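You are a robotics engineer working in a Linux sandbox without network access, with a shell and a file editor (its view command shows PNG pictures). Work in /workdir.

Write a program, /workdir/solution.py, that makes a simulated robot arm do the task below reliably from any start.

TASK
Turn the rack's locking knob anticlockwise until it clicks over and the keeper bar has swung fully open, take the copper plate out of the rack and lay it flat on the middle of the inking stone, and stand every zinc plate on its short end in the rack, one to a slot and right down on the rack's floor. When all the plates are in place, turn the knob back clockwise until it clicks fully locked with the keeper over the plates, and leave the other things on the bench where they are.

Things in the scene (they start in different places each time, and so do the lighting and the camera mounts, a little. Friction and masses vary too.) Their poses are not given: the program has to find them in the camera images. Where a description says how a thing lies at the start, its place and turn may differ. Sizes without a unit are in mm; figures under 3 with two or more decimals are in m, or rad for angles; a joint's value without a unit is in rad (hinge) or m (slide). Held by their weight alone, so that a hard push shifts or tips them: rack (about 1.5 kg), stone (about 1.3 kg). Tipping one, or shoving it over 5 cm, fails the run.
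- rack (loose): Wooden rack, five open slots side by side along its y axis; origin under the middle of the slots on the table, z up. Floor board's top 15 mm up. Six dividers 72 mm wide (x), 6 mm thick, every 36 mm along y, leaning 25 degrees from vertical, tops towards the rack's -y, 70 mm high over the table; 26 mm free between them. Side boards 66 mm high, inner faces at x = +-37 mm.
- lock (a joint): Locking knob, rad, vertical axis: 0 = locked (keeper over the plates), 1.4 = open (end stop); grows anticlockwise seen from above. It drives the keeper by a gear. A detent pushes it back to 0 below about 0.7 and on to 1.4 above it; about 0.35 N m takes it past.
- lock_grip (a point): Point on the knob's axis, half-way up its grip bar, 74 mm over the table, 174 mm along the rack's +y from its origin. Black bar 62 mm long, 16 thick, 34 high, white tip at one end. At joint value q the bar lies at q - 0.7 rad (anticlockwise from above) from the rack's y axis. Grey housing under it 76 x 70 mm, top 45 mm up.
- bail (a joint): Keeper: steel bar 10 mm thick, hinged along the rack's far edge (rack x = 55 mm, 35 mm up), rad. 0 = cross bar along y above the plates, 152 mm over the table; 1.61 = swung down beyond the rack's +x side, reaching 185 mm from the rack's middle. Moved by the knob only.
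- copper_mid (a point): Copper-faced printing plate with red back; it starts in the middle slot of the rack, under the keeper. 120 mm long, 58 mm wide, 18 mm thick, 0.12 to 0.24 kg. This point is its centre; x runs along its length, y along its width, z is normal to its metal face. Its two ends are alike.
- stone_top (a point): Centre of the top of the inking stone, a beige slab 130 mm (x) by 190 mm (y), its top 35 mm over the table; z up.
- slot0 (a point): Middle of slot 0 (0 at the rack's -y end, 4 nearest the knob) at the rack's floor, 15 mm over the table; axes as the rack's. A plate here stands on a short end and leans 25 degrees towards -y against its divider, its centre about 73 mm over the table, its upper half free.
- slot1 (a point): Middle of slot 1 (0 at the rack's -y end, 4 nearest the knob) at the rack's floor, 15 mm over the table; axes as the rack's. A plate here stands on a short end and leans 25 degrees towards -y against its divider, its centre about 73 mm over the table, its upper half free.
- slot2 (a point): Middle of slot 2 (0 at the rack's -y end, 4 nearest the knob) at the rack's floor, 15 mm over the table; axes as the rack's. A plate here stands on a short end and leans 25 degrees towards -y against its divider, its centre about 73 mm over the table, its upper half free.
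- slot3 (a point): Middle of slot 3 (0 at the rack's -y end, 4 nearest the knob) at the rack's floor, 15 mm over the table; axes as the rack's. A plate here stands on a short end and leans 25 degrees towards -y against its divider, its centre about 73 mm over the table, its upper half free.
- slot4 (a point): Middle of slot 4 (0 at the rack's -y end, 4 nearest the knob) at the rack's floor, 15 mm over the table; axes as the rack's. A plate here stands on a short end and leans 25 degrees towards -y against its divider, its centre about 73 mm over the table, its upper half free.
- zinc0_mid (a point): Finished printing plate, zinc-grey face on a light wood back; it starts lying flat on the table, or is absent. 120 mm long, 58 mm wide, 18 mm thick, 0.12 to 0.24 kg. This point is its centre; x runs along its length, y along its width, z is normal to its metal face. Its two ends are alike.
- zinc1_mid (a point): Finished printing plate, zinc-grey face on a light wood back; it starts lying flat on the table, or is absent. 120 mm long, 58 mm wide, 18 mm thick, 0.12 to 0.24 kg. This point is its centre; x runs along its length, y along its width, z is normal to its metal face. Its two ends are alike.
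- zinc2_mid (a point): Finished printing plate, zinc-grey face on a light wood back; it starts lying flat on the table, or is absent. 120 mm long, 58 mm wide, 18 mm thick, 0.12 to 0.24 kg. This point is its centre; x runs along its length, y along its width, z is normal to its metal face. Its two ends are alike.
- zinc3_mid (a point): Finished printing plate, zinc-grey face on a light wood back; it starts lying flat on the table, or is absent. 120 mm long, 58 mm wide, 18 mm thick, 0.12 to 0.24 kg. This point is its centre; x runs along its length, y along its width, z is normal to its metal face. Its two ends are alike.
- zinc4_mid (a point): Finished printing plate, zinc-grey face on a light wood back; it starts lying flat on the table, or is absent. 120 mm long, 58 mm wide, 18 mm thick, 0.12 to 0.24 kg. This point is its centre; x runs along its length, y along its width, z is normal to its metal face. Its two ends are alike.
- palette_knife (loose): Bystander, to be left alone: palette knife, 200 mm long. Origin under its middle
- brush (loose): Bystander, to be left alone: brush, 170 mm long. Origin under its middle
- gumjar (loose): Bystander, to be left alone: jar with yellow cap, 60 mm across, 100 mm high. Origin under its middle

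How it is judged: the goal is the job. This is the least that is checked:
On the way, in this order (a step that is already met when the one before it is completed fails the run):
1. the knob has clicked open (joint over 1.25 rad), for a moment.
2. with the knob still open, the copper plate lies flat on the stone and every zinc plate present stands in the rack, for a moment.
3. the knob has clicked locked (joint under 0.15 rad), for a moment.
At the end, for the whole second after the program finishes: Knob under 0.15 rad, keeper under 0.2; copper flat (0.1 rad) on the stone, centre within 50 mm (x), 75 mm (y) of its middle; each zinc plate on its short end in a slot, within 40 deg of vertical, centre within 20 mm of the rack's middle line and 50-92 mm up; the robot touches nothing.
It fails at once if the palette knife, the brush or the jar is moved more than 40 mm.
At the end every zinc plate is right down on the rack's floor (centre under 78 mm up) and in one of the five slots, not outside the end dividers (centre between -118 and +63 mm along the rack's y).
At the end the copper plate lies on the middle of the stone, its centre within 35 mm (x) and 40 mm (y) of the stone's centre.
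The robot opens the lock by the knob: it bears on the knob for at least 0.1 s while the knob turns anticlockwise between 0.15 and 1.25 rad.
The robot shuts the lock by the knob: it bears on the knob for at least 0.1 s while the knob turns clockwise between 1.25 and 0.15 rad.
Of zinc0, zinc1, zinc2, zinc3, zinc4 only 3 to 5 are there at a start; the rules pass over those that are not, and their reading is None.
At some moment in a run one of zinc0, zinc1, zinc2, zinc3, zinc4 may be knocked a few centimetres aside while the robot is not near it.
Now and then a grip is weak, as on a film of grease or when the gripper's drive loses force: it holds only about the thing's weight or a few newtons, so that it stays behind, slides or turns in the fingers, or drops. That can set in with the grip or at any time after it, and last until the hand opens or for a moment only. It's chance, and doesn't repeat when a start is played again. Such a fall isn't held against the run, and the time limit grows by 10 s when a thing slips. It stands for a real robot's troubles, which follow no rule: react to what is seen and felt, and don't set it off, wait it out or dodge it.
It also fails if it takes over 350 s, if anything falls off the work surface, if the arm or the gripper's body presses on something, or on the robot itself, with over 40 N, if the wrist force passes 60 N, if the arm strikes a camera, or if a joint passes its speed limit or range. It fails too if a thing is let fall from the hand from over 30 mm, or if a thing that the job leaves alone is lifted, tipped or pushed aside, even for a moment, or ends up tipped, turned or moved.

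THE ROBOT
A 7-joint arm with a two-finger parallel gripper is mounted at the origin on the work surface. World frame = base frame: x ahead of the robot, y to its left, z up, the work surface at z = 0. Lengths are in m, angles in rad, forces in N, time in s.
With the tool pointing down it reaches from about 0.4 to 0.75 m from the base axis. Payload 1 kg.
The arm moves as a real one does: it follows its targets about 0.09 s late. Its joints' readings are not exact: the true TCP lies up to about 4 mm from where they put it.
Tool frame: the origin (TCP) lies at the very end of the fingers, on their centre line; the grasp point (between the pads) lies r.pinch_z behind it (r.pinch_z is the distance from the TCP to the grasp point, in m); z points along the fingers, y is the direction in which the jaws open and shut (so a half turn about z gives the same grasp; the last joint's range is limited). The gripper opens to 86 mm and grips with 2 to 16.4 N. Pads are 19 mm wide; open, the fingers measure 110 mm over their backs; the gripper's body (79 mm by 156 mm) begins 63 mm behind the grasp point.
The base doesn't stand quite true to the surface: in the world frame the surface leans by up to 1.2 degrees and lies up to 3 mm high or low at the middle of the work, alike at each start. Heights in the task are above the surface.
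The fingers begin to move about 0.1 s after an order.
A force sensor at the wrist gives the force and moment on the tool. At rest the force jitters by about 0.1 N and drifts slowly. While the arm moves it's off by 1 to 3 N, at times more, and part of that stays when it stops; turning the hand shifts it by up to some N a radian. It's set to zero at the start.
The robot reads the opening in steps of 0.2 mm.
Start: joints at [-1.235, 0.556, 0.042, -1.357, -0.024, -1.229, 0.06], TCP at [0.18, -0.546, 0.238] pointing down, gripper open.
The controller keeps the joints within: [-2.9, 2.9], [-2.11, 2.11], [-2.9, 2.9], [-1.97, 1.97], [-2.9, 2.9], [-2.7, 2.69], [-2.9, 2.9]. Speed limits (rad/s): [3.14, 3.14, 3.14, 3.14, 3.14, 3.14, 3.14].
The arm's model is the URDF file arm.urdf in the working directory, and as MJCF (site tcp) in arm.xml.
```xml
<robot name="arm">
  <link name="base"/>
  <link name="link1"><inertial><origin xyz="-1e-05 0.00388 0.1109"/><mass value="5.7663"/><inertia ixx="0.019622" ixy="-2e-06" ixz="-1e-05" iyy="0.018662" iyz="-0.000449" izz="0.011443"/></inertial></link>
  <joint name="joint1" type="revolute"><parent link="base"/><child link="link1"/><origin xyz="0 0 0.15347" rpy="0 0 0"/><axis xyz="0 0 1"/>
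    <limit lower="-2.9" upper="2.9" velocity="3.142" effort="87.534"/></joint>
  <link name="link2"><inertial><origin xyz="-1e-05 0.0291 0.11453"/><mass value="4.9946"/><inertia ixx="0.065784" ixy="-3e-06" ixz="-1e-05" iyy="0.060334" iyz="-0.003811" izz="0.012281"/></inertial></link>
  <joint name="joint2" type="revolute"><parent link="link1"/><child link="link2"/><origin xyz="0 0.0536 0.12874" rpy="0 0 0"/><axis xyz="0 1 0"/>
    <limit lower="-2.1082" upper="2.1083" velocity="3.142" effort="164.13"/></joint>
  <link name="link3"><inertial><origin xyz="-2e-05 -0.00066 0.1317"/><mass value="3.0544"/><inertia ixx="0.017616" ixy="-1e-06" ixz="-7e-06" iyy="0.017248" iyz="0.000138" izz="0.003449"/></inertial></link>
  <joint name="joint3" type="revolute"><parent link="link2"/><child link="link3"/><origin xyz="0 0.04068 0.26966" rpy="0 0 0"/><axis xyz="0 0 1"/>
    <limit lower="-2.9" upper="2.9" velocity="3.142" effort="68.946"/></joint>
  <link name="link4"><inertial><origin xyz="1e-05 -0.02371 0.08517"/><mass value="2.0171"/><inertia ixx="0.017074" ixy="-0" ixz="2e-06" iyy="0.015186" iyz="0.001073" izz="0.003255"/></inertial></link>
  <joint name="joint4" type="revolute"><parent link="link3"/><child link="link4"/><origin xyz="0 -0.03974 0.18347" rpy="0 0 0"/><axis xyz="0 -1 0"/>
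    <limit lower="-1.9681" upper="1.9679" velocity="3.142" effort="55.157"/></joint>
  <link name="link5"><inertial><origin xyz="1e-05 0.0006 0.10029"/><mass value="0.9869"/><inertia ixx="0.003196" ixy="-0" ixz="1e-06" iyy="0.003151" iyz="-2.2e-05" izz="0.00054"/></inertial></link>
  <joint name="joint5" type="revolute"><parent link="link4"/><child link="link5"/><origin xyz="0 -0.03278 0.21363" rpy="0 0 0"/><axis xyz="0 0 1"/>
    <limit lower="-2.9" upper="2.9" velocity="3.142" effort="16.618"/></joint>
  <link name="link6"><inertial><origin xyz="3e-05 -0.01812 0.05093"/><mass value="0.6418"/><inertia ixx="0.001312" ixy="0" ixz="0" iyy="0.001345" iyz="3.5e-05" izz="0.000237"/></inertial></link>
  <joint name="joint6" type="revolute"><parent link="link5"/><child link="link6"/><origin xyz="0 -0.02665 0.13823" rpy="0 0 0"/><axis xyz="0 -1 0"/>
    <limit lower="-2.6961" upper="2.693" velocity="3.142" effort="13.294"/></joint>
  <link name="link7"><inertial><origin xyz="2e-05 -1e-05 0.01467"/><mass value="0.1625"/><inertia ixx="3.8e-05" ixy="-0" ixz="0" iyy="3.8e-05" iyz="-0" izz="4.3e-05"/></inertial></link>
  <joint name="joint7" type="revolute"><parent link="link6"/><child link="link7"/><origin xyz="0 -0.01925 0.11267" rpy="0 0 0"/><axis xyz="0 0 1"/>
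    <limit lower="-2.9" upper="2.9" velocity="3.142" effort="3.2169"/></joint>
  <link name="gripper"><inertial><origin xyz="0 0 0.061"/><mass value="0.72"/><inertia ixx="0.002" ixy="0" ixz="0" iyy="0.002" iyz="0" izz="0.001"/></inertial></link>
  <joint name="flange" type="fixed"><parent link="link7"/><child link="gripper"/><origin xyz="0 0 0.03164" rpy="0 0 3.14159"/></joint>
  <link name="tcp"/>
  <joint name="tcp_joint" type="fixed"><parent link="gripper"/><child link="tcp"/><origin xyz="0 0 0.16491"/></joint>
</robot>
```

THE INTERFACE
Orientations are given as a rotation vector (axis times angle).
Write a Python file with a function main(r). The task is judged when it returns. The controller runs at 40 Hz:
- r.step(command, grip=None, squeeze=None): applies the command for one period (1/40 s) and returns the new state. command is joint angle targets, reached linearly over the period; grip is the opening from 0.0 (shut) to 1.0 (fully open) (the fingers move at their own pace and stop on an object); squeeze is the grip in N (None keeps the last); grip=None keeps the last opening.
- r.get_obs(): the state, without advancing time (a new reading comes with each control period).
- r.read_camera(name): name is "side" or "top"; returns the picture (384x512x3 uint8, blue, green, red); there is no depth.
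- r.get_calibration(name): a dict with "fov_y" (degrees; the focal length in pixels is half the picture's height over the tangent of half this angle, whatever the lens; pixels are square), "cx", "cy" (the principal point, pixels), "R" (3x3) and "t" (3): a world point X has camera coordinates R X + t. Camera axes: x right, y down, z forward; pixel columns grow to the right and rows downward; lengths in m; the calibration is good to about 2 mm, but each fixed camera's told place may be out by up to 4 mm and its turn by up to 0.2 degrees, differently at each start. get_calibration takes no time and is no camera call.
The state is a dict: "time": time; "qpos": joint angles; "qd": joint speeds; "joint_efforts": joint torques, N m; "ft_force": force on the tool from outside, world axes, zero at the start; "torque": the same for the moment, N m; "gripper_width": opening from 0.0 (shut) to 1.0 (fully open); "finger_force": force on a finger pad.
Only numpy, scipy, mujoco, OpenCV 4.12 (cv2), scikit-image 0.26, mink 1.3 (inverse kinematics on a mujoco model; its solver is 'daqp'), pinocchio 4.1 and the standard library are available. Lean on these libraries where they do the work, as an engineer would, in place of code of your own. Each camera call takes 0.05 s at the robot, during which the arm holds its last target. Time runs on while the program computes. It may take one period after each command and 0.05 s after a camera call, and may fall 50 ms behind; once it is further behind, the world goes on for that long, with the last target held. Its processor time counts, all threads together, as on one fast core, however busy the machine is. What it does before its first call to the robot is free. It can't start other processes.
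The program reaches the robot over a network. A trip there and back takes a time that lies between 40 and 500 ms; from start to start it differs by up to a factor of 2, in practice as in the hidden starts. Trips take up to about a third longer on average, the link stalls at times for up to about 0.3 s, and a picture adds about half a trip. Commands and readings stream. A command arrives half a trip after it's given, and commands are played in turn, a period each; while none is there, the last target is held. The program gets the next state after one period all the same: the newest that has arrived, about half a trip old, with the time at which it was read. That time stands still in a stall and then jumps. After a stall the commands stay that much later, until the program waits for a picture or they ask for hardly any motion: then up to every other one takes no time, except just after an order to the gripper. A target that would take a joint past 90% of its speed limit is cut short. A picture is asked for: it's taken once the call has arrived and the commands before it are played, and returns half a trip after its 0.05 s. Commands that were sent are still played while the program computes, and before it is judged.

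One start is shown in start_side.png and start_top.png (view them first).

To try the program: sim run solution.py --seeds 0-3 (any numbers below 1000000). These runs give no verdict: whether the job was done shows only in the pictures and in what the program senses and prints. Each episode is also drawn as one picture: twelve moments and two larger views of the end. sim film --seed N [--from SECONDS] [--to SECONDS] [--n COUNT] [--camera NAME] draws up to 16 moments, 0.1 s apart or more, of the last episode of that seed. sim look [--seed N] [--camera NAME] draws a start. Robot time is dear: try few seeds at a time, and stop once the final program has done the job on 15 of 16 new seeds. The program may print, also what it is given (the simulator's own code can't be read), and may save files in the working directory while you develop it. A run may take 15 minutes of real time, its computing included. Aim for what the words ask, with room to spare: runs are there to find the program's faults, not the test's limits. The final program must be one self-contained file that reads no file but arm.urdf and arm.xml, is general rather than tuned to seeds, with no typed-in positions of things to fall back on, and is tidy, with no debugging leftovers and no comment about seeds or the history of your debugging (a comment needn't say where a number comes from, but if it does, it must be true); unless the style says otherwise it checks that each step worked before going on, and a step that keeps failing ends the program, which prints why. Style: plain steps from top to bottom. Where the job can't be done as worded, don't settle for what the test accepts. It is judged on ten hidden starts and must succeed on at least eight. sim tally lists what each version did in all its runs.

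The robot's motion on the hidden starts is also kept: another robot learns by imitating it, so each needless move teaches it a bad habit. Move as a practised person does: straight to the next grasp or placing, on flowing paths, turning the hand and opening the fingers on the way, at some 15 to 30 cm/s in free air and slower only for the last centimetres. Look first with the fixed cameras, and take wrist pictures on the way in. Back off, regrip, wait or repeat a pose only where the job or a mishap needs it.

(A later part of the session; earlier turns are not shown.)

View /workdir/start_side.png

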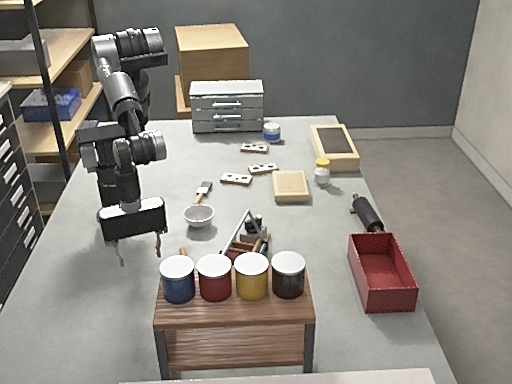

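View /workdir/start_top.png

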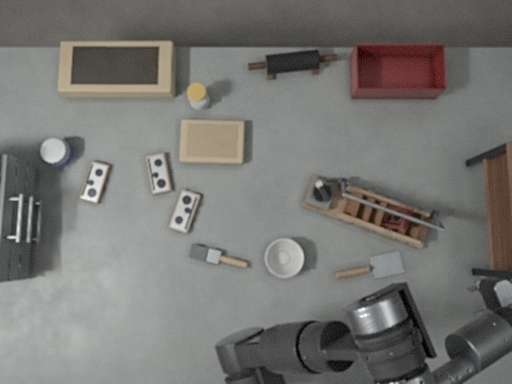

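View /workdir/pics/film_17_0.png

```bash
cd /workdir; cat > show.py <<'E'
import pickle,sys,cv2,numpy as np
L,I,cal=pickle.load(open('d/run%s.pkl'%sys.argv[1],'rb'))
idx=[int(a) for a in sys.argv[2].split(',')] if len(sys.argv)>2 else range(len(I))
T=[]
sc=float(sys.argv[3]) if len(sys.argv)>3 else 1
for i in idx:
    k,n,im,o=I[i];im=(im[70:310,70:470] if n=='top' else im[60:300,50:450]).copy();im=cv2.resize(im,None,fx=sc,fy=sc,interpolation=cv2.INTER_CUBIC);cv2.putText(im,'%d t=%.1f'%(i,L[k-1][2]['time'] if k else 0),(5,15),0,.5,(0,255,255));T.append(im)
w=int(5/sc)
while len(T)%w:T.append(T[0]*0)
cv2.imwrite('d/z.png',np.vstack([np.hstack(T[i:i+w]) for i in range(0,len(T),w)]))
E
python show.py 026373
```

View /workdir/d/z.png

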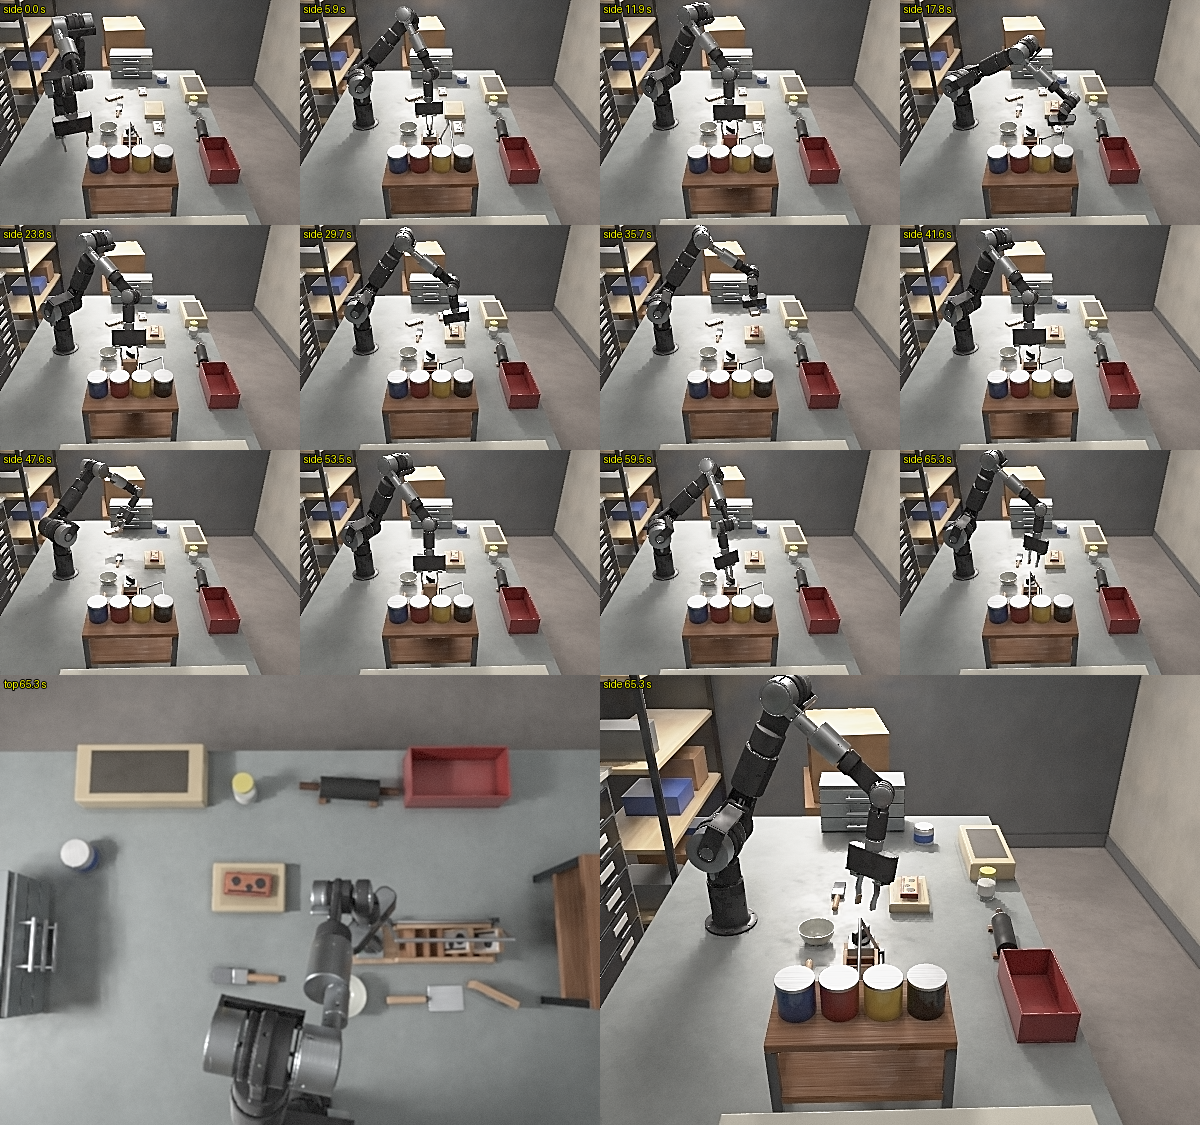

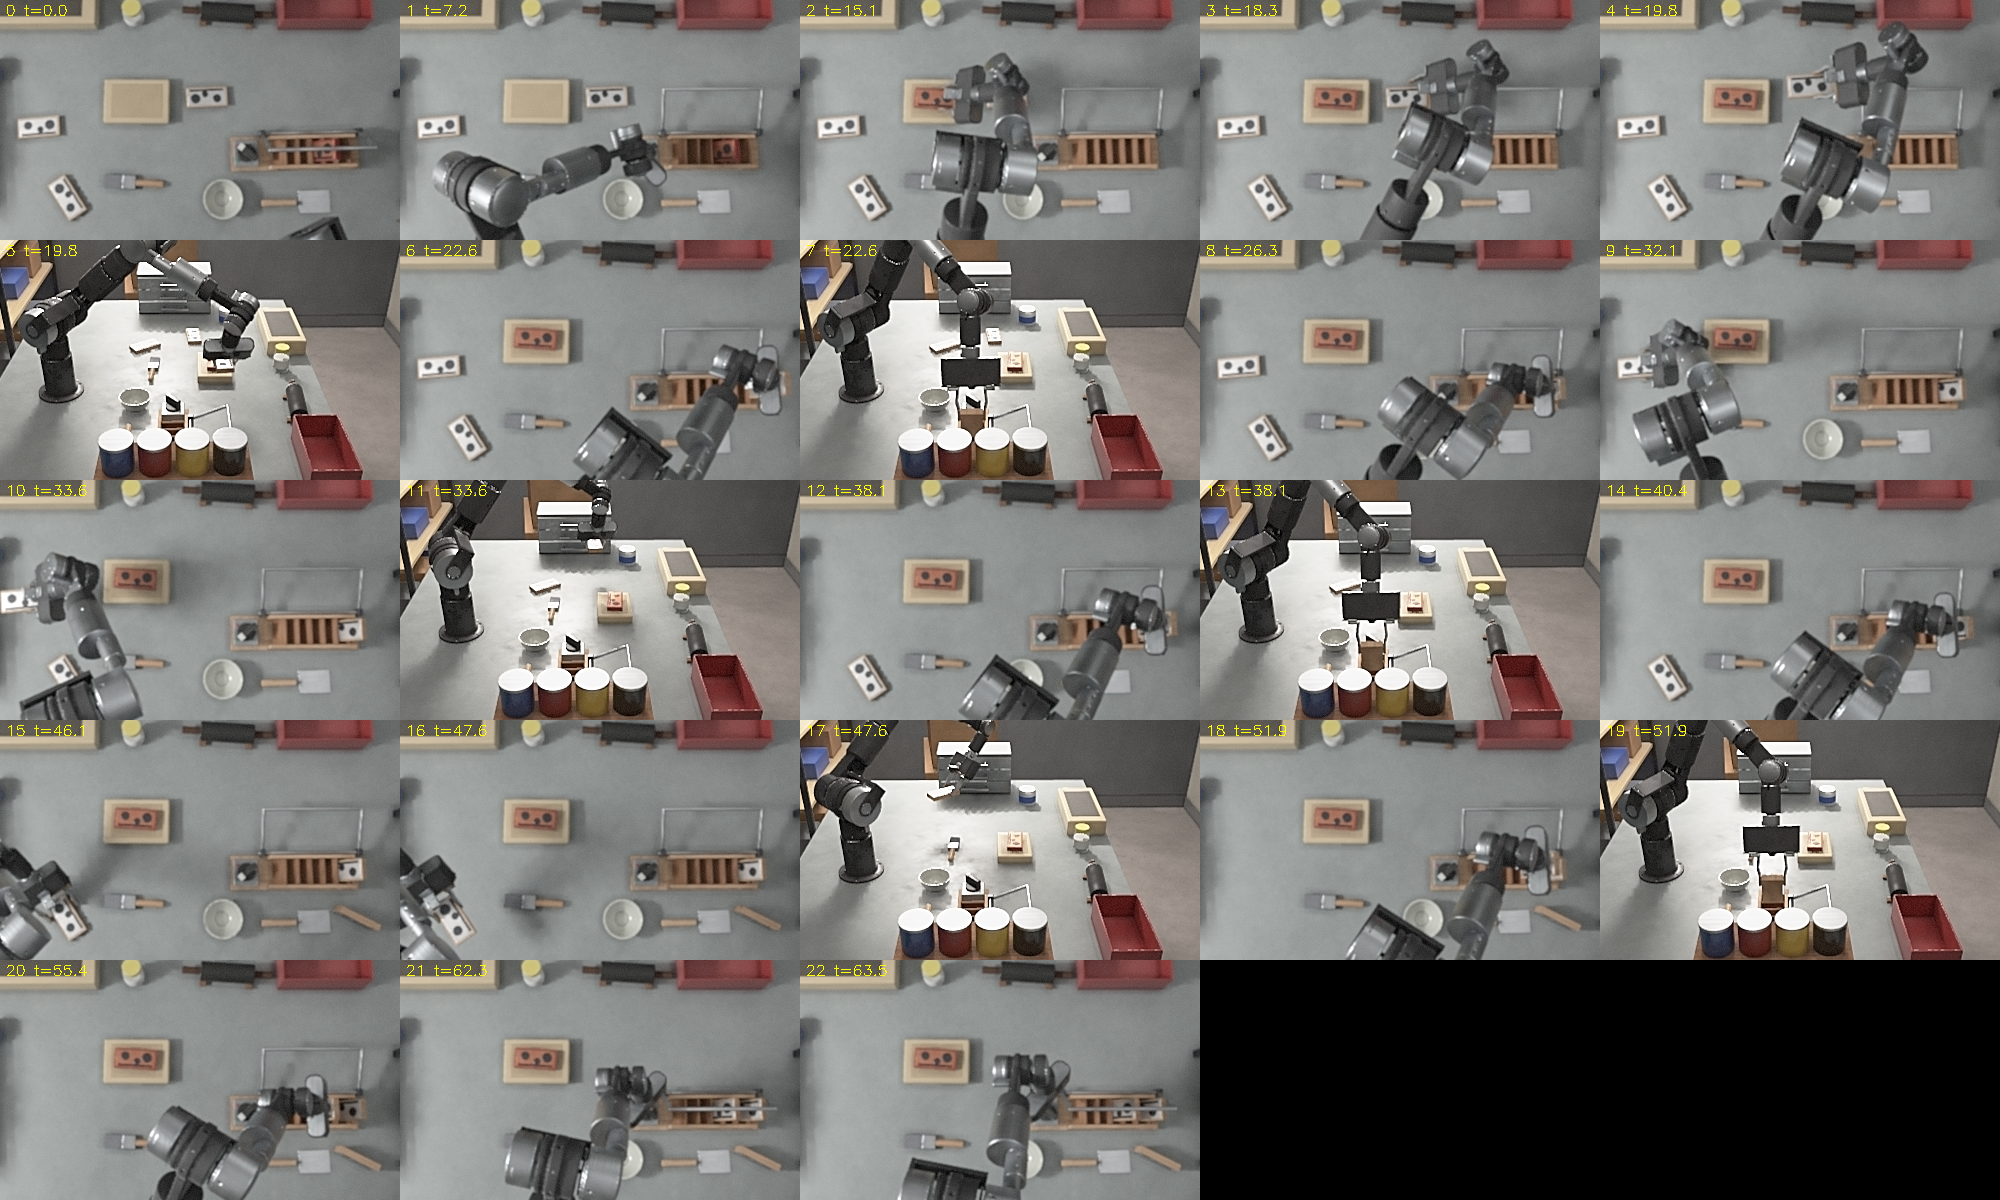

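```bash
cd /workdir; cat > tr.py <<'E'
import pickle,sys,numpy as np,solution as S
from fake import R
np.set_printoptions(suppress=True,linewidth=200)
L,I,cal=pickle.load(open('d/run%s.pkl'%sys.argv[1],'rb'));arm=S.Arm(R(0))
t0,t1=float(sys.argv[2]),float(sys.argv[3]);st=int(sys.argv[4]) if len(sys.argv)>4 else 2
rack=S.find_rack(S.View(I[0][2],cal['top']))
for q,g,o,dt in L[::st]:
  if t0<=o['time']<=t1:
    p,h=arm.pose(o['qpos']);pc,_=arm.pose(q);l=S.to_local(rack,p)*1e3
    s=-l[1]*.4226+(l[2]-15)*.9063;n=l[1]*.9063+(l[2]-15)*.4226
    print('%.2f'%o['time'],l.round(1),'s %.1f n %.1f'%(s,n),((pc-p)*1e3).round(1),'F',o['ft_force'].round(1),o['torque'].round(2),'w %.1f ff %.1f'%(o['gripper_width']*86,o['finger_force']))
E
python tr.py 026373 13.9 15.2;echo;python tr.py 082599 12 13.2;echo; python tr.py 026373 39.3 40.4; echo;python tr.py 026373 23.9 26.3 3;echo; python tr.py 026373 3.6 7.3 4; python show.py 026373 7,13,19,5,11,17 2.5
```

View /workdir/d/z.png

```text
13.90 [159.5 429.8 153.8] s -55.8 n 448.1 [  1.5  27.1 -77.3] F [ 0.7 -1.3  2.9] [-0.45  0.03 -0.01] w 57.9 ff 16.4
13.95 [162.5 437.8 145.9] s -66.4 n 452.1 [ -2.1  19.1 -75.5] F [ 0.5 -0.9  3.1] [-0.47  0.01 -0.02] w 57.9 ff 16.4
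14.00 [166.3 443.4 136.3] s -77.5 n 453.1 [ -6.2  13.6 -69.9] F [ 1.6 -0.4  3.8] [-0.49 -0.04 -0.06] w 57.9 ff 16.4
14.04 [168.6 446.5 126.6] s -87.6 n 451.8 [ -8.8  10.6 -62.5] F [ 2.6 -0.8  3. ] [-0.51 -0.1  -0.12] w 57.9 ff 16.4
14.10 [168.5 449.9 111. ] s -103.1 n 448.3 [ -8.8   7.4 -48.1] F [ 1.9 -1.2  2.9] [-0.63 -0.05 -0.08] w 57.9 ff 16.4
14.15 [166.8 452.6  98.4] s -115.7 n 445.4 [ -7.1   5.  -36.2] F [ 1.4 -0.1  1.2] [-0.62  0.01 -0.04] w 57.9 ff 16.4
14.20 [165.6 453.8  87.9] s -125.8 n 442.1 [ -6.    3.9 -26.4] F [ 1.4 -0.9  1.2] [-0.63  0.02 -0.02] w 57.9 ff 16.4
14.25 [165.  453.9  79.7] s -133.2 n 438.7 [ -5.4   3.9 -18.9] F [ 2.  -1.7  1.3] [-0.64 -0.02 -0.05] w 57.9 ff 16.4
14.29 [164.3 454.   74.2] s -138.2 n 436.5 [ -4.7   3.9 -14.1] F [ 2.1 -1.5  1.7] [-0.66 -0.02 -0.07] w 57.9 ff 16.4
14.35 [162.7 454.8  68.6] s -143.6 n 434.8 [-3.1  3.3 -9.2] F [ 1.7 -1.8  1.3] [-0.67  0.01 -0.05] w 57.9 ff 16.4
14.40 [161.6 456.   66. ] s -146.5 n 434.8 [-2.1  2.2 -7.2] F [ 1.7 -2.   1.4] [-0.65  0.02 -0.03] w 57.9 ff 16.4
14.44 [161.4 456.8  64.8] s -147.8 n 435.0 [-1.8  1.4 -6.8] F [ 1.6 -1.4  1.5] [-0.61  0.   -0.04] w 57.9 ff 16.4
14.50 [161.5 457.3  64. ] s -148.9 n 435.2 [-1.9  0.8 -6.6] F [ 1.8 -1.3  2.3] [-0.6  -0.03 -0.05] w 57.9 ff 16.4
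14.55 [161.4 457.4  63.2] s -149.6 n 434.9 [-1.8  0.8 -6.6] F [ 1.8 -1.6  2.2] [-0.6  -0.01 -0.05] w 57.9 ff 16.4
14.60 [161.2 457.4  62.3] s -150.5 n 434.5 [-1.5  0.8 -6.3] F [ 1.8 -1.4  2.7] [-0.56 -0.05 -0.05] w 57.9 ff 16.4
14.64 [161.1 457.7  61.7] s -151.1 n 434.5 [-1.5  0.5 -6.4] F [ 1.9 -1.8  3.4] [-0.49 -0.09 -0.06] w 57.9 ff 16.4
14.70 [161.2 458.   61. ] s -151.8 n 434.5 [-1.5  0.2 -6.5] F [ 1.9 -1.7  4.6] [-0.4  -0.11 -0.05] w 57.9 ff 16.4
14.75 [161.2 458.3  60.4] s -152.6 n 434.6 [-1.5 -0.1 -6.5] F [ 2.  -1.4  4.9] [-0.32 -0.15 -0.07] w 57.9 ff 16.4
14.80 [161.1 458.7  59.5] s -153.5 n 434.5 [-1.4 -0.5 -6.3] F [ 2.3 -1.1  4.9] [-0.3  -0.2  -0.08] w 57.9 ff 16.4
14.84 [160.9 458.9  58.7] s -154.3 n 434.3 [-1.2 -0.6 -6.2] F [ 2.2 -1.   4.6] [-0.3  -0.2  -0.08] w 57.9 ff 16.4
14.90 [160.7 458.9  58.2] s -154.8 n 434.2 [-0.8 -0.5 -4.5] F [ 1.6 -1.3  7.2] [-0.05 -0.15 -0.01] w 57.9 ff 16.4
14.95 [160.7 458.9  58.1] s -154.9 n 434.1 [-0.3 -0.1 -1.5] F [ 0.8 -2.4 11. ] [ 0.23 -0.19  0.03] w 57.9 ff 16.4
15.00 [160.7 458.9  58. ] s -154.9 n 434.1 [0.  0.  0.1] F [ 0.2 -3.  13.3] [ 0.42 -0.22  0.04] w 57.9 ff 16.4
15.04 [160.7 458.9  58. ] s -155.0 n 434.1 [0.  0.  0.1] F [-0.3 -2.9 14.8] [ 0.54 -0.17  0.1 ] w 57.9 ff 16.4

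12.01 [ 91.2 313.3 137.3] s -21.6 n 335.6 [  3.   10.9 -64.8] F [-0.3 -0.6  0.5] [-0.46  0.02 -0.01] w 57.7 ff 16.4
12.06 [ 92.5 317.4 125.4] s -34.1 n 334.3 [  0.1   7.7 -57.7] F [-0.2 -0.1 -0.8] [-0.5   0.04 -0.  ] w 57.7 ff 16.4
12.11 [ 93.8 319.6 112.7] s -46.5 n 331.0 [ -2.1   6.2 -47.9] F [-0.1 -0.4 -1.6] [-0.55  0.04 -0.01] w 57.7 ff 16.4
12.16 [ 94.4 320.6 100.8] s -57.7 n 326.8 [ -3.2   5.7 -37.5] F [ 0.4 -0.3 -1.7] [-0.59  0.01 -0.03] w 57.7 ff 16.4
12.20 [ 93.8 320.8  91.9] s -65.9 n 323.3 [ -2.8   5.4 -29.5] F [ 0.  -1.6 -1.1] [-0.6   0.07  0.01] w 57.7 ff 16.4
12.26 [ 92.9 321.4  81.1] s -75.9 n 319.3 [ -2.1   4.7 -19.4] F [ 0.4 -1.5 -1.7] [-0.61  0.04 -0.  ] w 57.7 ff 16.4
12.31 [ 91.5 322.2  73.7] s -82.9 n 316.8 [ -1.1   3.6 -12.7] F [-0.2 -1.  -1.7] [-0.62  0.07  0.01] w 57.7 ff 16.4
12.36 [ 90.5 323.2  68.7] s -87.9 n 315.6 [-0.4  2.5 -8.3] F [-0.6 -0.4 -1.7] [-0.6   0.08  0.02] w 57.7 ff 16.4
12.40 [ 90.1 323.9  66.3] s -90.4 n 315.2 [-0.3  1.7 -6.6] F [-0.5 -0.5 -1.4] [-0.6   0.07  0.02] w 57.7 ff 16.4
12.46 [ 90.2 324.4  64.8] s -91.9 n 315.1 [-0.5  1.3 -5.8] F [-0.1 -0.9 -1.1] [-0.56  0.06  0.01] w 57.7 ff 16.4
12.51 [ 90.6 324.4  64.3] s -92.4 n 314.8 [-0.9  1.4 -6. ] F [-0.2 -1.1 -0.8] [-0.57  0.04 -0.  ] w 57.7 ff 16.4
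12.56 [ 90.8 324.3  63.7] s -92.9 n 314.5 [-1.   1.5 -6.1] F [-0.3 -1.1 -0.7] [-0.56  0.05 -0.  ] w 57.7 ff 16.4
12.61 [ 90.6 324.5  62.8] s -93.8 n 314.3 [-1.   1.3 -5.9] F [-0.4 -1.3 -0.5] [-0.53  0.02  0.  ] w 57.7 ff 16.4
12.65 [ 90.6 324.8  62.1] s -94.5 n 314.3 [-1.   1.  -5.9] F [-0.3 -1.2  0.3] [-0.53 -0.   -0.01] w 57.7 ff 16.4
12.71 [ 90.4 325.2  61.3] s -95.4 n 314.3 [-1.   0.7 -5.8] F [-0.2 -1.2  1. ] [-0.46 -0.01 -0.  ] w 57.7 ff 16.4
12.75 [ 90.4 325.4  60.8] s -96.0 n 314.3 [-1.   0.4 -6. ] F [ 0.  -0.7  1.3] [-0.39 -0.03 -0.  ] w 57.7 ff 16.4
12.81 [ 90.2 325.8  59.9] s -97.0 n 314.2 [-1.  -0.  -5.7] F [-0.2 -0.4  1.7] [-0.33 -0.07 -0.  ] w 57.7 ff 16.4
12.86 [ 90.1 326.2  59. ] s -98.0 n 314.2 [-1.  -0.4 -5.6] F [-0.6 -2.   4.7] [-0.18 -0.18 -0.04] w 57.7 ff 16.4
12.91 [ 90.1 326.2  59. ] s -98.0 n 314.3 [-0.7 -0.3 -4.5] F [-0.6 -0.4  4. ] [-0.01 -0.11  0.03] w 57.7 ff 16.4
12.96 [ 90.1 326.2  58.9] s -98.1 n 314.2 [-0.2 -0.1 -1.3] F [-1.3 -1.5  7.1] [ 0.2  -0.06  0.09] w 57.7 ff 16.4
13.01 [ 90.1 326.2  58.9] s -98.1 n 314.2 [0.  0.  0.2] F [-1.8 -0.8  7.4] [ 0.29 -0.    0.13] w 57.9 ff 16.4
13.06 [ 90.1 326.2  58.8] s -98.2 n 314.1 [0.1 0.  0.3] F [-2.4 -1.7  9.5] [0.43 0.02 0.16] w 57.9 ff 16.4

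39.32 [ -1.9 -93.4 222.1] s 227.2 n 2.9 [ -0.1   1.3 -46.9] F [ 1.1 -1.1 -1.4] [0.39 0.01 0.02] w 58.1 ff 16.4
39.37 [ -2.  -95.  217.7] s 223.9 n -0.4 [ -0.2   2.9 -47.3] F [ 1.3 -2.  -0.8] [ 0.29 -0.04  0.02] w 58.1 ff 16.4
39.42 [ -2.9 -95.  209.6] s 216.5 n -3.8 [  0.6   2.7 -42.8] F [ 0.9 -2.3 -1.8] [ 0.34 -0.01  0.02] w 58.1 ff 16.4
39.47 [ -3.7 -93.9 200.4] s 207.7 n -6.7 [  1.4   1.3 -36.5] F [ 0.2 -0.8 -3. ] [0.44 0.02 0.  ] w 58.1 ff 16.4
39.52 [ -3.5 -93.3 192.2] s 200.0 n -9.7 [  1.2   0.2 -31.3] F [ 0.9 -1.2 -3.2] [ 0.43 -0.01  0.01] w 58.1 ff 16.4
39.56 [ -3.3 -93.2 186.2] s 194.5 n -12.2 [  1.   -0.4 -28.1] F [ 1.9 -1.5 -3. ] [ 0.41 -0.04  0.03] w 58.1 ff 16.4
39.62 [ -3.6 -92.9 178.2] s 187.2 n -15.2 [  1.3  -1.3 -23.1] F [ 2.5 -1.  -2.6] [ 0.41 -0.03  0.02] w 58.1 ff 16.4
39.66 [ -4.1 -92.5 173.2] s 182.5 n -17.0 [  1.7  -2.2 -21. ] F [ 1.4 -1.2 -3.2] [0.43 0.01 0.01] w 58.1 ff 16.4
39.72 [ -4.2 -92.5 168.2] s 177.9 n -19.1 [  1.8  -2.7 -18.9] F [ 1.6 -1.5 -3.3] [0.44 0.01 0.  ] w 58.1 ff 16.4
39.77 [ -3.5 -93.  165.3] s 175.5 n -20.8 [  1.1  -2.4 -19.1] F [ 1.2 -1.6 -2.8] [ 0.41 -0.01  0.01] w 58.1 ff 16.4
39.82 [ -2.8 -93.7 162.7] s 173.5 n -22.5 [  0.4  -1.3 -19.8] F [ 1.  -1.8 -2.5] [ 0.39 -0.02  0.02] w 58.1 ff 16.4
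39.87 [ -2.4 -94.2 159.8] s 171.0 n -24.2 [  0.1   0.2 -20.4] F [ 1.7 -1.7 -2.5] [ 0.39 -0.02  0.02] w 58.1 ff 16.4
39.92 [ -2.4 -94.5 156.6] s 168.2 n -25.8 [  0.2   2.1 -20.9] F [ 1.9 -1.5 -2.6] [ 0.4  -0.02  0.01] w 58.1 ff 16.4
39.97 [ -2.5 -94.9 153.3] s 165.5 n -27.6 [  0.3   4.2 -21.3] F [ 1.2 -1.4 -2.8] [ 0.4  -0.01  0.01] w 58.1 ff 16.4
40.02 [ -1.9 -96.6 151.7] s 164.7 n -29.8 [ -0.2   7.6 -23.3] F [ 1.2 -1.8  2. ] [-0.09  0.15 -0.05] w 58.1 ff 16.4
40.07 [ -1.6 -98.7 150.7] s 164.7 n -32.1 [ -0.6  11.4 -26. ] F [ 0.7 -2.5  5. ] [-0.37  0.18  0.03] w 58.1 ff 16.4
40.12 [  -1.3 -100.7  149.8] s 164.7 n -34.3 [ -0.9  15.1 -28.7] F [ 0.7 -3.4 11.5] [-1.    0.32 -0.02] w 58.1 ff 16.4
40.17 [  -1.1 -102.2  148.9] s 164.6 n -36.1 [ -1.1  18.5 -31.4] F [ 0.1 -4.3 14.5] [-1.43  0.38 -0.1 ] w 58.1 ff 16.4
40.22 [  -1.1 -103.6  147.9] s 164.2 n -37.7 [ -0.3  10.5 -14.9] F [-0.7 -6.  18.2] [-2.04  0.46 -0.15] w 58.1 ff 16.4
40.26 [  -1.2 -104.4  146.9] s 163.7 n -38.9 [-0.1  2.2  1.9] F [-1.2 -7.  21.1] [-2.5   0.52 -0.19] w 58.1 ff 16.4
40.32 [  -1.1 -105.3  145.5] s 162.8 n -40.2 [-0.1  3.1  3.3] F [-1.7 -8.5 24.4] [-3.1   0.64 -0.24] w 58.1 ff 16.4
40.37 [  -1.1 -105.7  144. ] s 161.6 n -41.3 [-0.1  3.6  4.9] F [ -2.  -10.   26.7] [-3.58  0.67 -0.26] w 58.1 ff 16.4

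23.90 [  -4.4 -128.2  215.2] s 235.7 n -31.6 [  1.    2.6 -44.8] F [ 1.9 -1.5 -2.3] [ 0.38 -0.02  0.02] w 58.1 ff 16.4
23.98 [  -5.8 -128.   203.9] s 225.3 n -36.2 [  2.3   2.1 -38.6] F [ 1.6 -2.3 -2.8] [ 0.4   0.02 -0.01] w 58.1 ff 16.4
24.05 [  -5.4 -127.2  191.7] s 213.9 n -40.6 [  1.8   0.5 -30.7] F [ 1.  -0.8 -3.5] [ 0.43 -0.03  0.02] w 58.1 ff 16.4
24.12 [  -5.4 -126.4  180.3] s 203.3 n -44.7 [  1.8  -1.1 -23.7] F [ 1.9 -1.2 -3.6] [ 0.44 -0.03  0.02] w 58.1 ff 16.4
24.20 [  -6.1 -125.8  170.9] s 194.5 n -48.1 [  2.5  -2.5 -18.7] F [ 1.3 -1.3 -3.6] [ 0.45 -0.01  0.01] w 58.1 ff 16.4
24.27 [  -6.1 -125.9  165.8] s 189.9 n -50.4 [  2.4  -3.  -18. ] F [ 1.4 -1.3 -3.4] [ 0.46  0.01 -0.  ] w 58.1 ff 16.4
24.35 [  -4.5 -127.1  162.1] s 187.1 n -53.1 [  0.9  -1.5 -19.2] F [ 1.6 -1.6 -2.4] [ 0.4  -0.04  0.02] w 58.1 ff 16.4
24.42 [  -3.8 -127.9  158.7] s 184.3 n -55.2 [  0.3   1.  -21.2] F [ 1.6 -1.6 -2.5] [ 0.4  -0.02  0.03] w 58.1 ff 16.4
24.50 [  -3.9 -128.4  153.5] s 179.7 n -57.9 [  0.5   4.1 -21.4] F [ 1.3 -1.8 -3.1] [ 0.43 -0.01  0.01] w 58.1 ff 16.4
24.57 [  -3.9 -129.   148.9] s 175.8 n -60.4 [  0.6   7.3 -22.3] F [ 1.7 -1.6 -2.9] [ 0.42 -0.02  0.02] w 58.1 ff 16.4
24.64 [  -3.9 -129.2  144.8] s 172.2 n -62.2 [  0.5  10.1 -23.6] F [ 1.4 -1.4 -2.8] [ 0.39 -0.02  0.01] w 58.1 ff 16.4
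24.72 [  -3.9 -127.9  139.7] s 167.1 n -63.3 [  0.5  11.7 -23.8] F [ 0.7 -2.1 -3. ] [ 0.38 -0.    0.02] w 58.1 ff 16.4
24.80 [  -3.5 -124.7  133.2] s 159.8 n -63.1 [ -0.   10.9 -22.1] F [ 1.  -1.4 -3. ] [ 0.42 -0.01  0.02] w 58.1 ff 16.4
24.88 [  -2.8 -121.7  127.7] s 153.5 n -62.6 [ -0.7   9.4 -19.4] F [ 1.4 -1.1 -2.9] [ 0.43 -0.02  0.02] w 58.1 ff 16.4
24.95 [  -2.6 -119.   122.5] s 147.7 n -62.5 [ -0.8   7.6 -15.6] F [ 1.6 -1.4 -3.1] [ 0.42 -0.01  0.01] w 58.1 ff 16.4
25.02 [  -2.8 -116.4  117.2] s 141.8 n -62.3 [ -0.5   5.6 -11.5] F [ 1.6 -1.7 -3.4] [ 0.42 -0.01  0.02] w 58.1 ff 16.4
25.10 [  -3.  -113.6  112. ] s 135.9 n -61.9 [-0.3  3.3 -7.6] F [ 1.3 -1.3 -3.4] [ 0.44 -0.02  0.02] w 58.1 ff 16.4
25.17 [  -3.1 -111.5  108.6] s 131.9 n -61.5 [-0.2  1.9 -5.3] F [ 1.4 -1.3 -3.5] [ 0.47 -0.    0.02] w 58.1 ff 16.4
25.25 [  -3.  -110.8  106.8] s 130.1 n -61.7 [-0.3  1.8 -4.8] F [ 1.6 -1.7 -3.1] [ 0.44 -0.02  0.02] w 58.1 ff 16.4
25.32 [  -3.  -111.1  106.4] s 129.8 n -62.0 [-0.2  2.6 -5.6] F [ 1.4 -1.7 -2.8] [ 0.4  -0.02  0.02] w 58.1 ff 16.4
25.40 [  -3.2 -110.7  105.2] s 128.6 n -62.2 [-0.   2.7 -5.7] F [ 1.4 -1.6 -2.8] [ 0.41 -0.01  0.02] w 58.1 ff 16.4
25.47 [  -3.2 -110.   104. ] s 127.1 n -62.1 [ 0.   2.6 -5.6] F [ 1.6 -1.4 -3. ] [ 0.42 -0.02  0.02] w 58.1 ff 16.4
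25.55 [  -3.1 -109.3  102.5] s 125.5 n -62.1 [-0.   2.4 -5.4] F [ 1.5 -1.7 -3. ] [ 0.42 -0.01  0.01] w 58.1 ff 16.4
25.62 [  -3.1 -108.7  101.2] s 124.1 n -62.1 [ 0.   2.4 -5.3] F [ 1.4 -1.7 -2.9] [ 0.42 -0.01  0.02] w 58.1 ff 16.4
25.70 [  -3.1 -108.1   99.9] s 122.7 n -62.1 [ 0.   2.4 -5.3] F [ 1.2 -1.7 -2.7] [ 0.41 -0.02  0.02] w 58.1 ff 16.4
25.77 [  -3.1 -107.5   98.7] s 121.3 n -62.1 [-0.   2.4 -5.3] F [ 1.4 -1.3 -2.7] [ 0.42 -0.02  0.01] w 58.1 ff 16.4
25.85 [  -3.  -107.    97.5] s 120.0 n -62.1 [-0.1  2.4 -5.3] F [ 1.5 -1.7 -2.9] [ 0.42 -0.01  0.02] w 58.1 ff 16.4
25.92 [  -3.  -106.4   96.4] s 118.7 n -62.1 [-0.1  2.5 -5.3] F [ 1.5 -1.4 -3.1] [ 0.42 -0.01  0.01] w 58.1 ff 16.4
26.00 [  -3.  -106.4   95.7] s 118.1 n -62.3 [-0.1  3.  -5.9] F [ 1.1 -1.5 -0.7] [ 0.29  0.05 -0.01] w 58.1 ff 16.4
26.07 [  -3.1 -106.8   95.5] s 118.0 n -62.7 [-0.1  3.9 -6.9] F [ 0.8 -1.7  2. ] [ 0.11  0.09 -0.03] w 58.1 ff 16.4
26.15 [  -3.1 -107.1   95.3] s 118.0 n -63.1 [ 0.   2.3 -3.5] F [ 0.3 -1.9  4.6] [-0.11  0.16 -0.07] w 58.1 ff 16.4
26.22 [  -3.2 -107.4   95. ] s 117.9 n -63.5 [0.1 0.6 0.3] F [-0.3 -2.   6.5] [-0.33  0.22 -0.1 ] w 58.1 ff 16.4
26.30 [  -3.4 -107.9   94.8] s 117.9 n -64.1 [0.3 1.1 0.6] F [-0.3 -2.3  7.9] [-0.53  0.28 -0.09] w 58.1 ff 16.4

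3.66 [  4.1 178.6  78. ] s -18.4 n 188.5 [-0.3  0.   0. ] F [ 3.4 -3.5 -0.2] [ 0.03 -0.19  0.05] w 49.9 ff 0.0
3.76 [  4.  178.6  77.9] s -18.5 n 188.5 [-0.1 -0.   0.1] F [ 3.3 -3.4 -0.2] [ 0.04 -0.18  0.05] w 49.9 ff 0.0
3.86 [  4.  178.7  77.9] s -18.5 n 188.5 [-0.2 -0.1  0.1] F [ 3.4 -3.5 -0.1] [ 0.03 -0.18  0.05] w 49.9 ff 0.0
3.96 [  4.1 178.6  77.9] s -18.4 n 188.5 [-0.2 -0.   0.1] F [ 3.5 -3.5 -0.1] [ 0.02 -0.19  0.05] w 43.9 ff 0.0
4.06 [  4.  178.7  77.9] s -18.5 n 188.5 [-0.1 -0.1  0.1] F [ 3.3 -3.3 -0.1] [ 0.03 -0.18  0.04] w 27.3 ff 0.0
4.15 [  4.9 178.   78. ] s -18.2 n 188.0 [-1.   0.5  0. ] F [ 4.6 -3.2  1.7] [-0.05 -0.25  0.09] w 16.0 ff 16.4
4.26 [  4.8 178.1  78. ] s -18.2 n 188.0 [-1.   0.5 -0. ] F [ 4.7 -4.5 -0.6] [-0.07 -0.35  0.09] w 16.0 ff 16.4
4.36 [  4.8 178.1  78. ] s -18.2 n 188.0 [-1.2  0.7 -0.2] F [ 4.6 -4.9 -1.2] [-0.19 -0.36  0.13] w 16.0 ff 16.4
4.46 [  4.8 178.1  78. ] s -18.2 n 188.0 [-1.6  1.1 -0.6] F [ 4.7 -5.1 -1.1] [-0.21 -0.37  0.13] w 16.0 ff 16.4
4.56 [  4.8 178.1  78. ] s -18.2 n 188.0 [-2.   1.4 -0.7] F [ 5.4 -4.5 -0.7] [-0.17 -0.45  0.12] w 16.0 ff 16.4
4.66 [  4.4 178.3  78. ] s -18.3 n 188.2 [-2.   1.4 -0.7] F [ 5.2 -5.2 -3.7] [-0.13 -0.51  0.11] w 16.0 ff 16.4
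4.76 [  3.6 178.7  78. ] s -18.4 n 188.5 [-1.6  1.3 -0.8] F [ 4.7 -4.5 -1.2] [-0.14 -0.42  0.01] w 16.0 ff 16.4
4.86 [  3.1 179.1  77.9] s -18.7 n 188.9 [-1.4  0.9 -0.6] F [ 4.7 -4.5 -1. ] [-0.19 -0.36 -0.07] w 16.0 ff 16.4
4.96 [  2.4 179.6  77.9] s -18.9 n 189.4 [-1.2  0.6 -0.6] F [ 4.1 -4.1 -0.7] [-0.2  -0.3  -0.14] w 16.0 ff 16.4
5.06 [  1.8 180.1  77.9] s -19.1 n 189.8 [-0.9  0.3 -0.6] F [ 3.6 -3.9 -0.4] [-0.17 -0.22 -0.22] w 16.0 ff 16.5
5.16 [  1.1 180.4  77.9] s -19.3 n 190.1 [-0.5 -0.2 -0.3] F [ 2.4 -3.7 -1. ] [-0.14 -0.13 -0.28] w 16.0 ff 16.5
5.26 [  0.4 180.8  77.8] s -19.5 n 190.4 [-0.3 -0.4 -0.3] F [ 2.9 -3.1  0.7] [-0.13 -0.1  -0.29] w 16.0 ff 16.5
5.36 [ -0.2 181.1  77.8] s -19.6 n 190.7 [ 0.1 -0.7 -0.3] F [ 2.1 -2.   1.6] [-0.08 -0.02 -0.31] w 16.0 ff 16.5
5.46 [ -0.9 181.3  77.7] s -19.8 n 190.9 [ 0.6 -1.1 -0.1] F [ 1.2 -2.1  1.3] [-0.07  0.05 -0.28] w 16.0 ff 16.5
5.55 [ -1.5 181.5  77.7] s -19.9 n 191.0 [ 0.7 -1.3 -0.1] F [ 1.  -1.4  2.5] [-0.05  0.1  -0.25] w 16.0 ff 16.4
5.65 [ -2.1 181.6  77.7] s -20.0 n 191.1 [ 0.9 -1.4 -0.1] F [-0. -1.  3.] [-0.04  0.17 -0.22] w 16.0 ff 16.4
5.76 [ -2.8 181.8  77.6] s -20.0 n 191.2 [ 1.5 -1.6  0.1] F [-0.4 -1.2  2.6] [-0.03  0.26 -0.16] w 16.0 ff 16.4
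5.86 [ -3.4 181.8  77.6] s -20.1 n 191.2 [ 1.7 -1.8  0.2] F [-1.1 -0.8  3.2] [-0.05  0.29 -0.1 ] w 16.0 ff 16.4
5.96 [ -4.  181.9  77.6] s -20.1 n 191.3 [ 1.7 -1.9  0.1] F [-1.6 -0.3  3.9] [-0.06  0.36 -0.05] w 16.0 ff 16.4
6.06 [ -4.3 181.8  77.5] s -20.2 n 191.2 [ 1.9 -1.9  0.2] F [-2.  -0.4  3.2] [-0.05  0.36  0.01] w 16.0 ff 16.4
6.16 [ -3.3 181.8  77.5] s -20.2 n 191.2 [ 0.8 -2.2  0.3] F [-0.9 -0.8  2.2] [-0.03  0.15  0.17] w 16.0 ff 16.4
6.26 [ -3.5 181.8  77.5] s -20.2 n 191.1 [ 0.3 -2.2  0.2] F [-1.9 -0.1  3.4] [0.09 0.25 0.19] w 16.0 ff 16.4
6.36 [ -3.4 181.6  77.5] s -20.2 n 191.0 [-0.3 -2.2  0.2] F [-1.3 -0.2  2.3] [0.12 0.22 0.24] w 16.0 ff 16.4
6.46 [ -2.8 181.5  77.4] s -20.1 n 190.9 [-0.7 -2.2  0.3] F [-0.6 -0.8  1.1] [0.07 0.13 0.29] w 16.0 ff 16.4
6.56 [ -3.3 181.3  77.4] s -20.1 n 190.7 [-0.6 -2.3  0.3] F [-1.3 -1.1  1.7] [0.08 0.1  0.28] w 16.0 ff 16.4
6.66 [ -3.8 181.1  77.4] s -20.0 n 190.5 [-0.8 -2.2  0.1] F [-0.6 -0.3  2.2] [0.07 0.11 0.25] w 16.0 ff 16.4
6.76 [ -4.3 181.   77.4] s -19.9 n 190.4 [-0.2 -2.2  0.3] F [-2.1 -0.8  2.1] [0.04 0.27 0.16] w 16.0 ff 16.4
6.86 [ -4.7 180.7  77.4] s -19.9 n 190.2 [ 0.8 -2.1  0.6] F [-2.5 -0.7  2.5] [0.03 0.33 0.11] w 16.0 ff 16.4
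6.96 [ -5.1 180.5  77.4] s -19.7 n 189.9 [ 1.6 -2.   0.7] F [-2.9 -0.4  3.2] [0.04 0.29 0.06] w 16.0 ff 16.4
7.06 [ -5.5 180.2  77.4] s -19.6 n 189.6 [ 2.1 -1.7  0.7] F [-3.7  0.   3.9] [ 0.08  0.41 -0.01] w 16.0 ff 16.4
7.16 [ -5.8 180.   77.3] s -19.6 n 189.5 [ 2.3 -1.5  0.8] F [-4.8  0.7  4.3] [ 0.14  0.66 -0.08] w 16.0 ff 16.4
```

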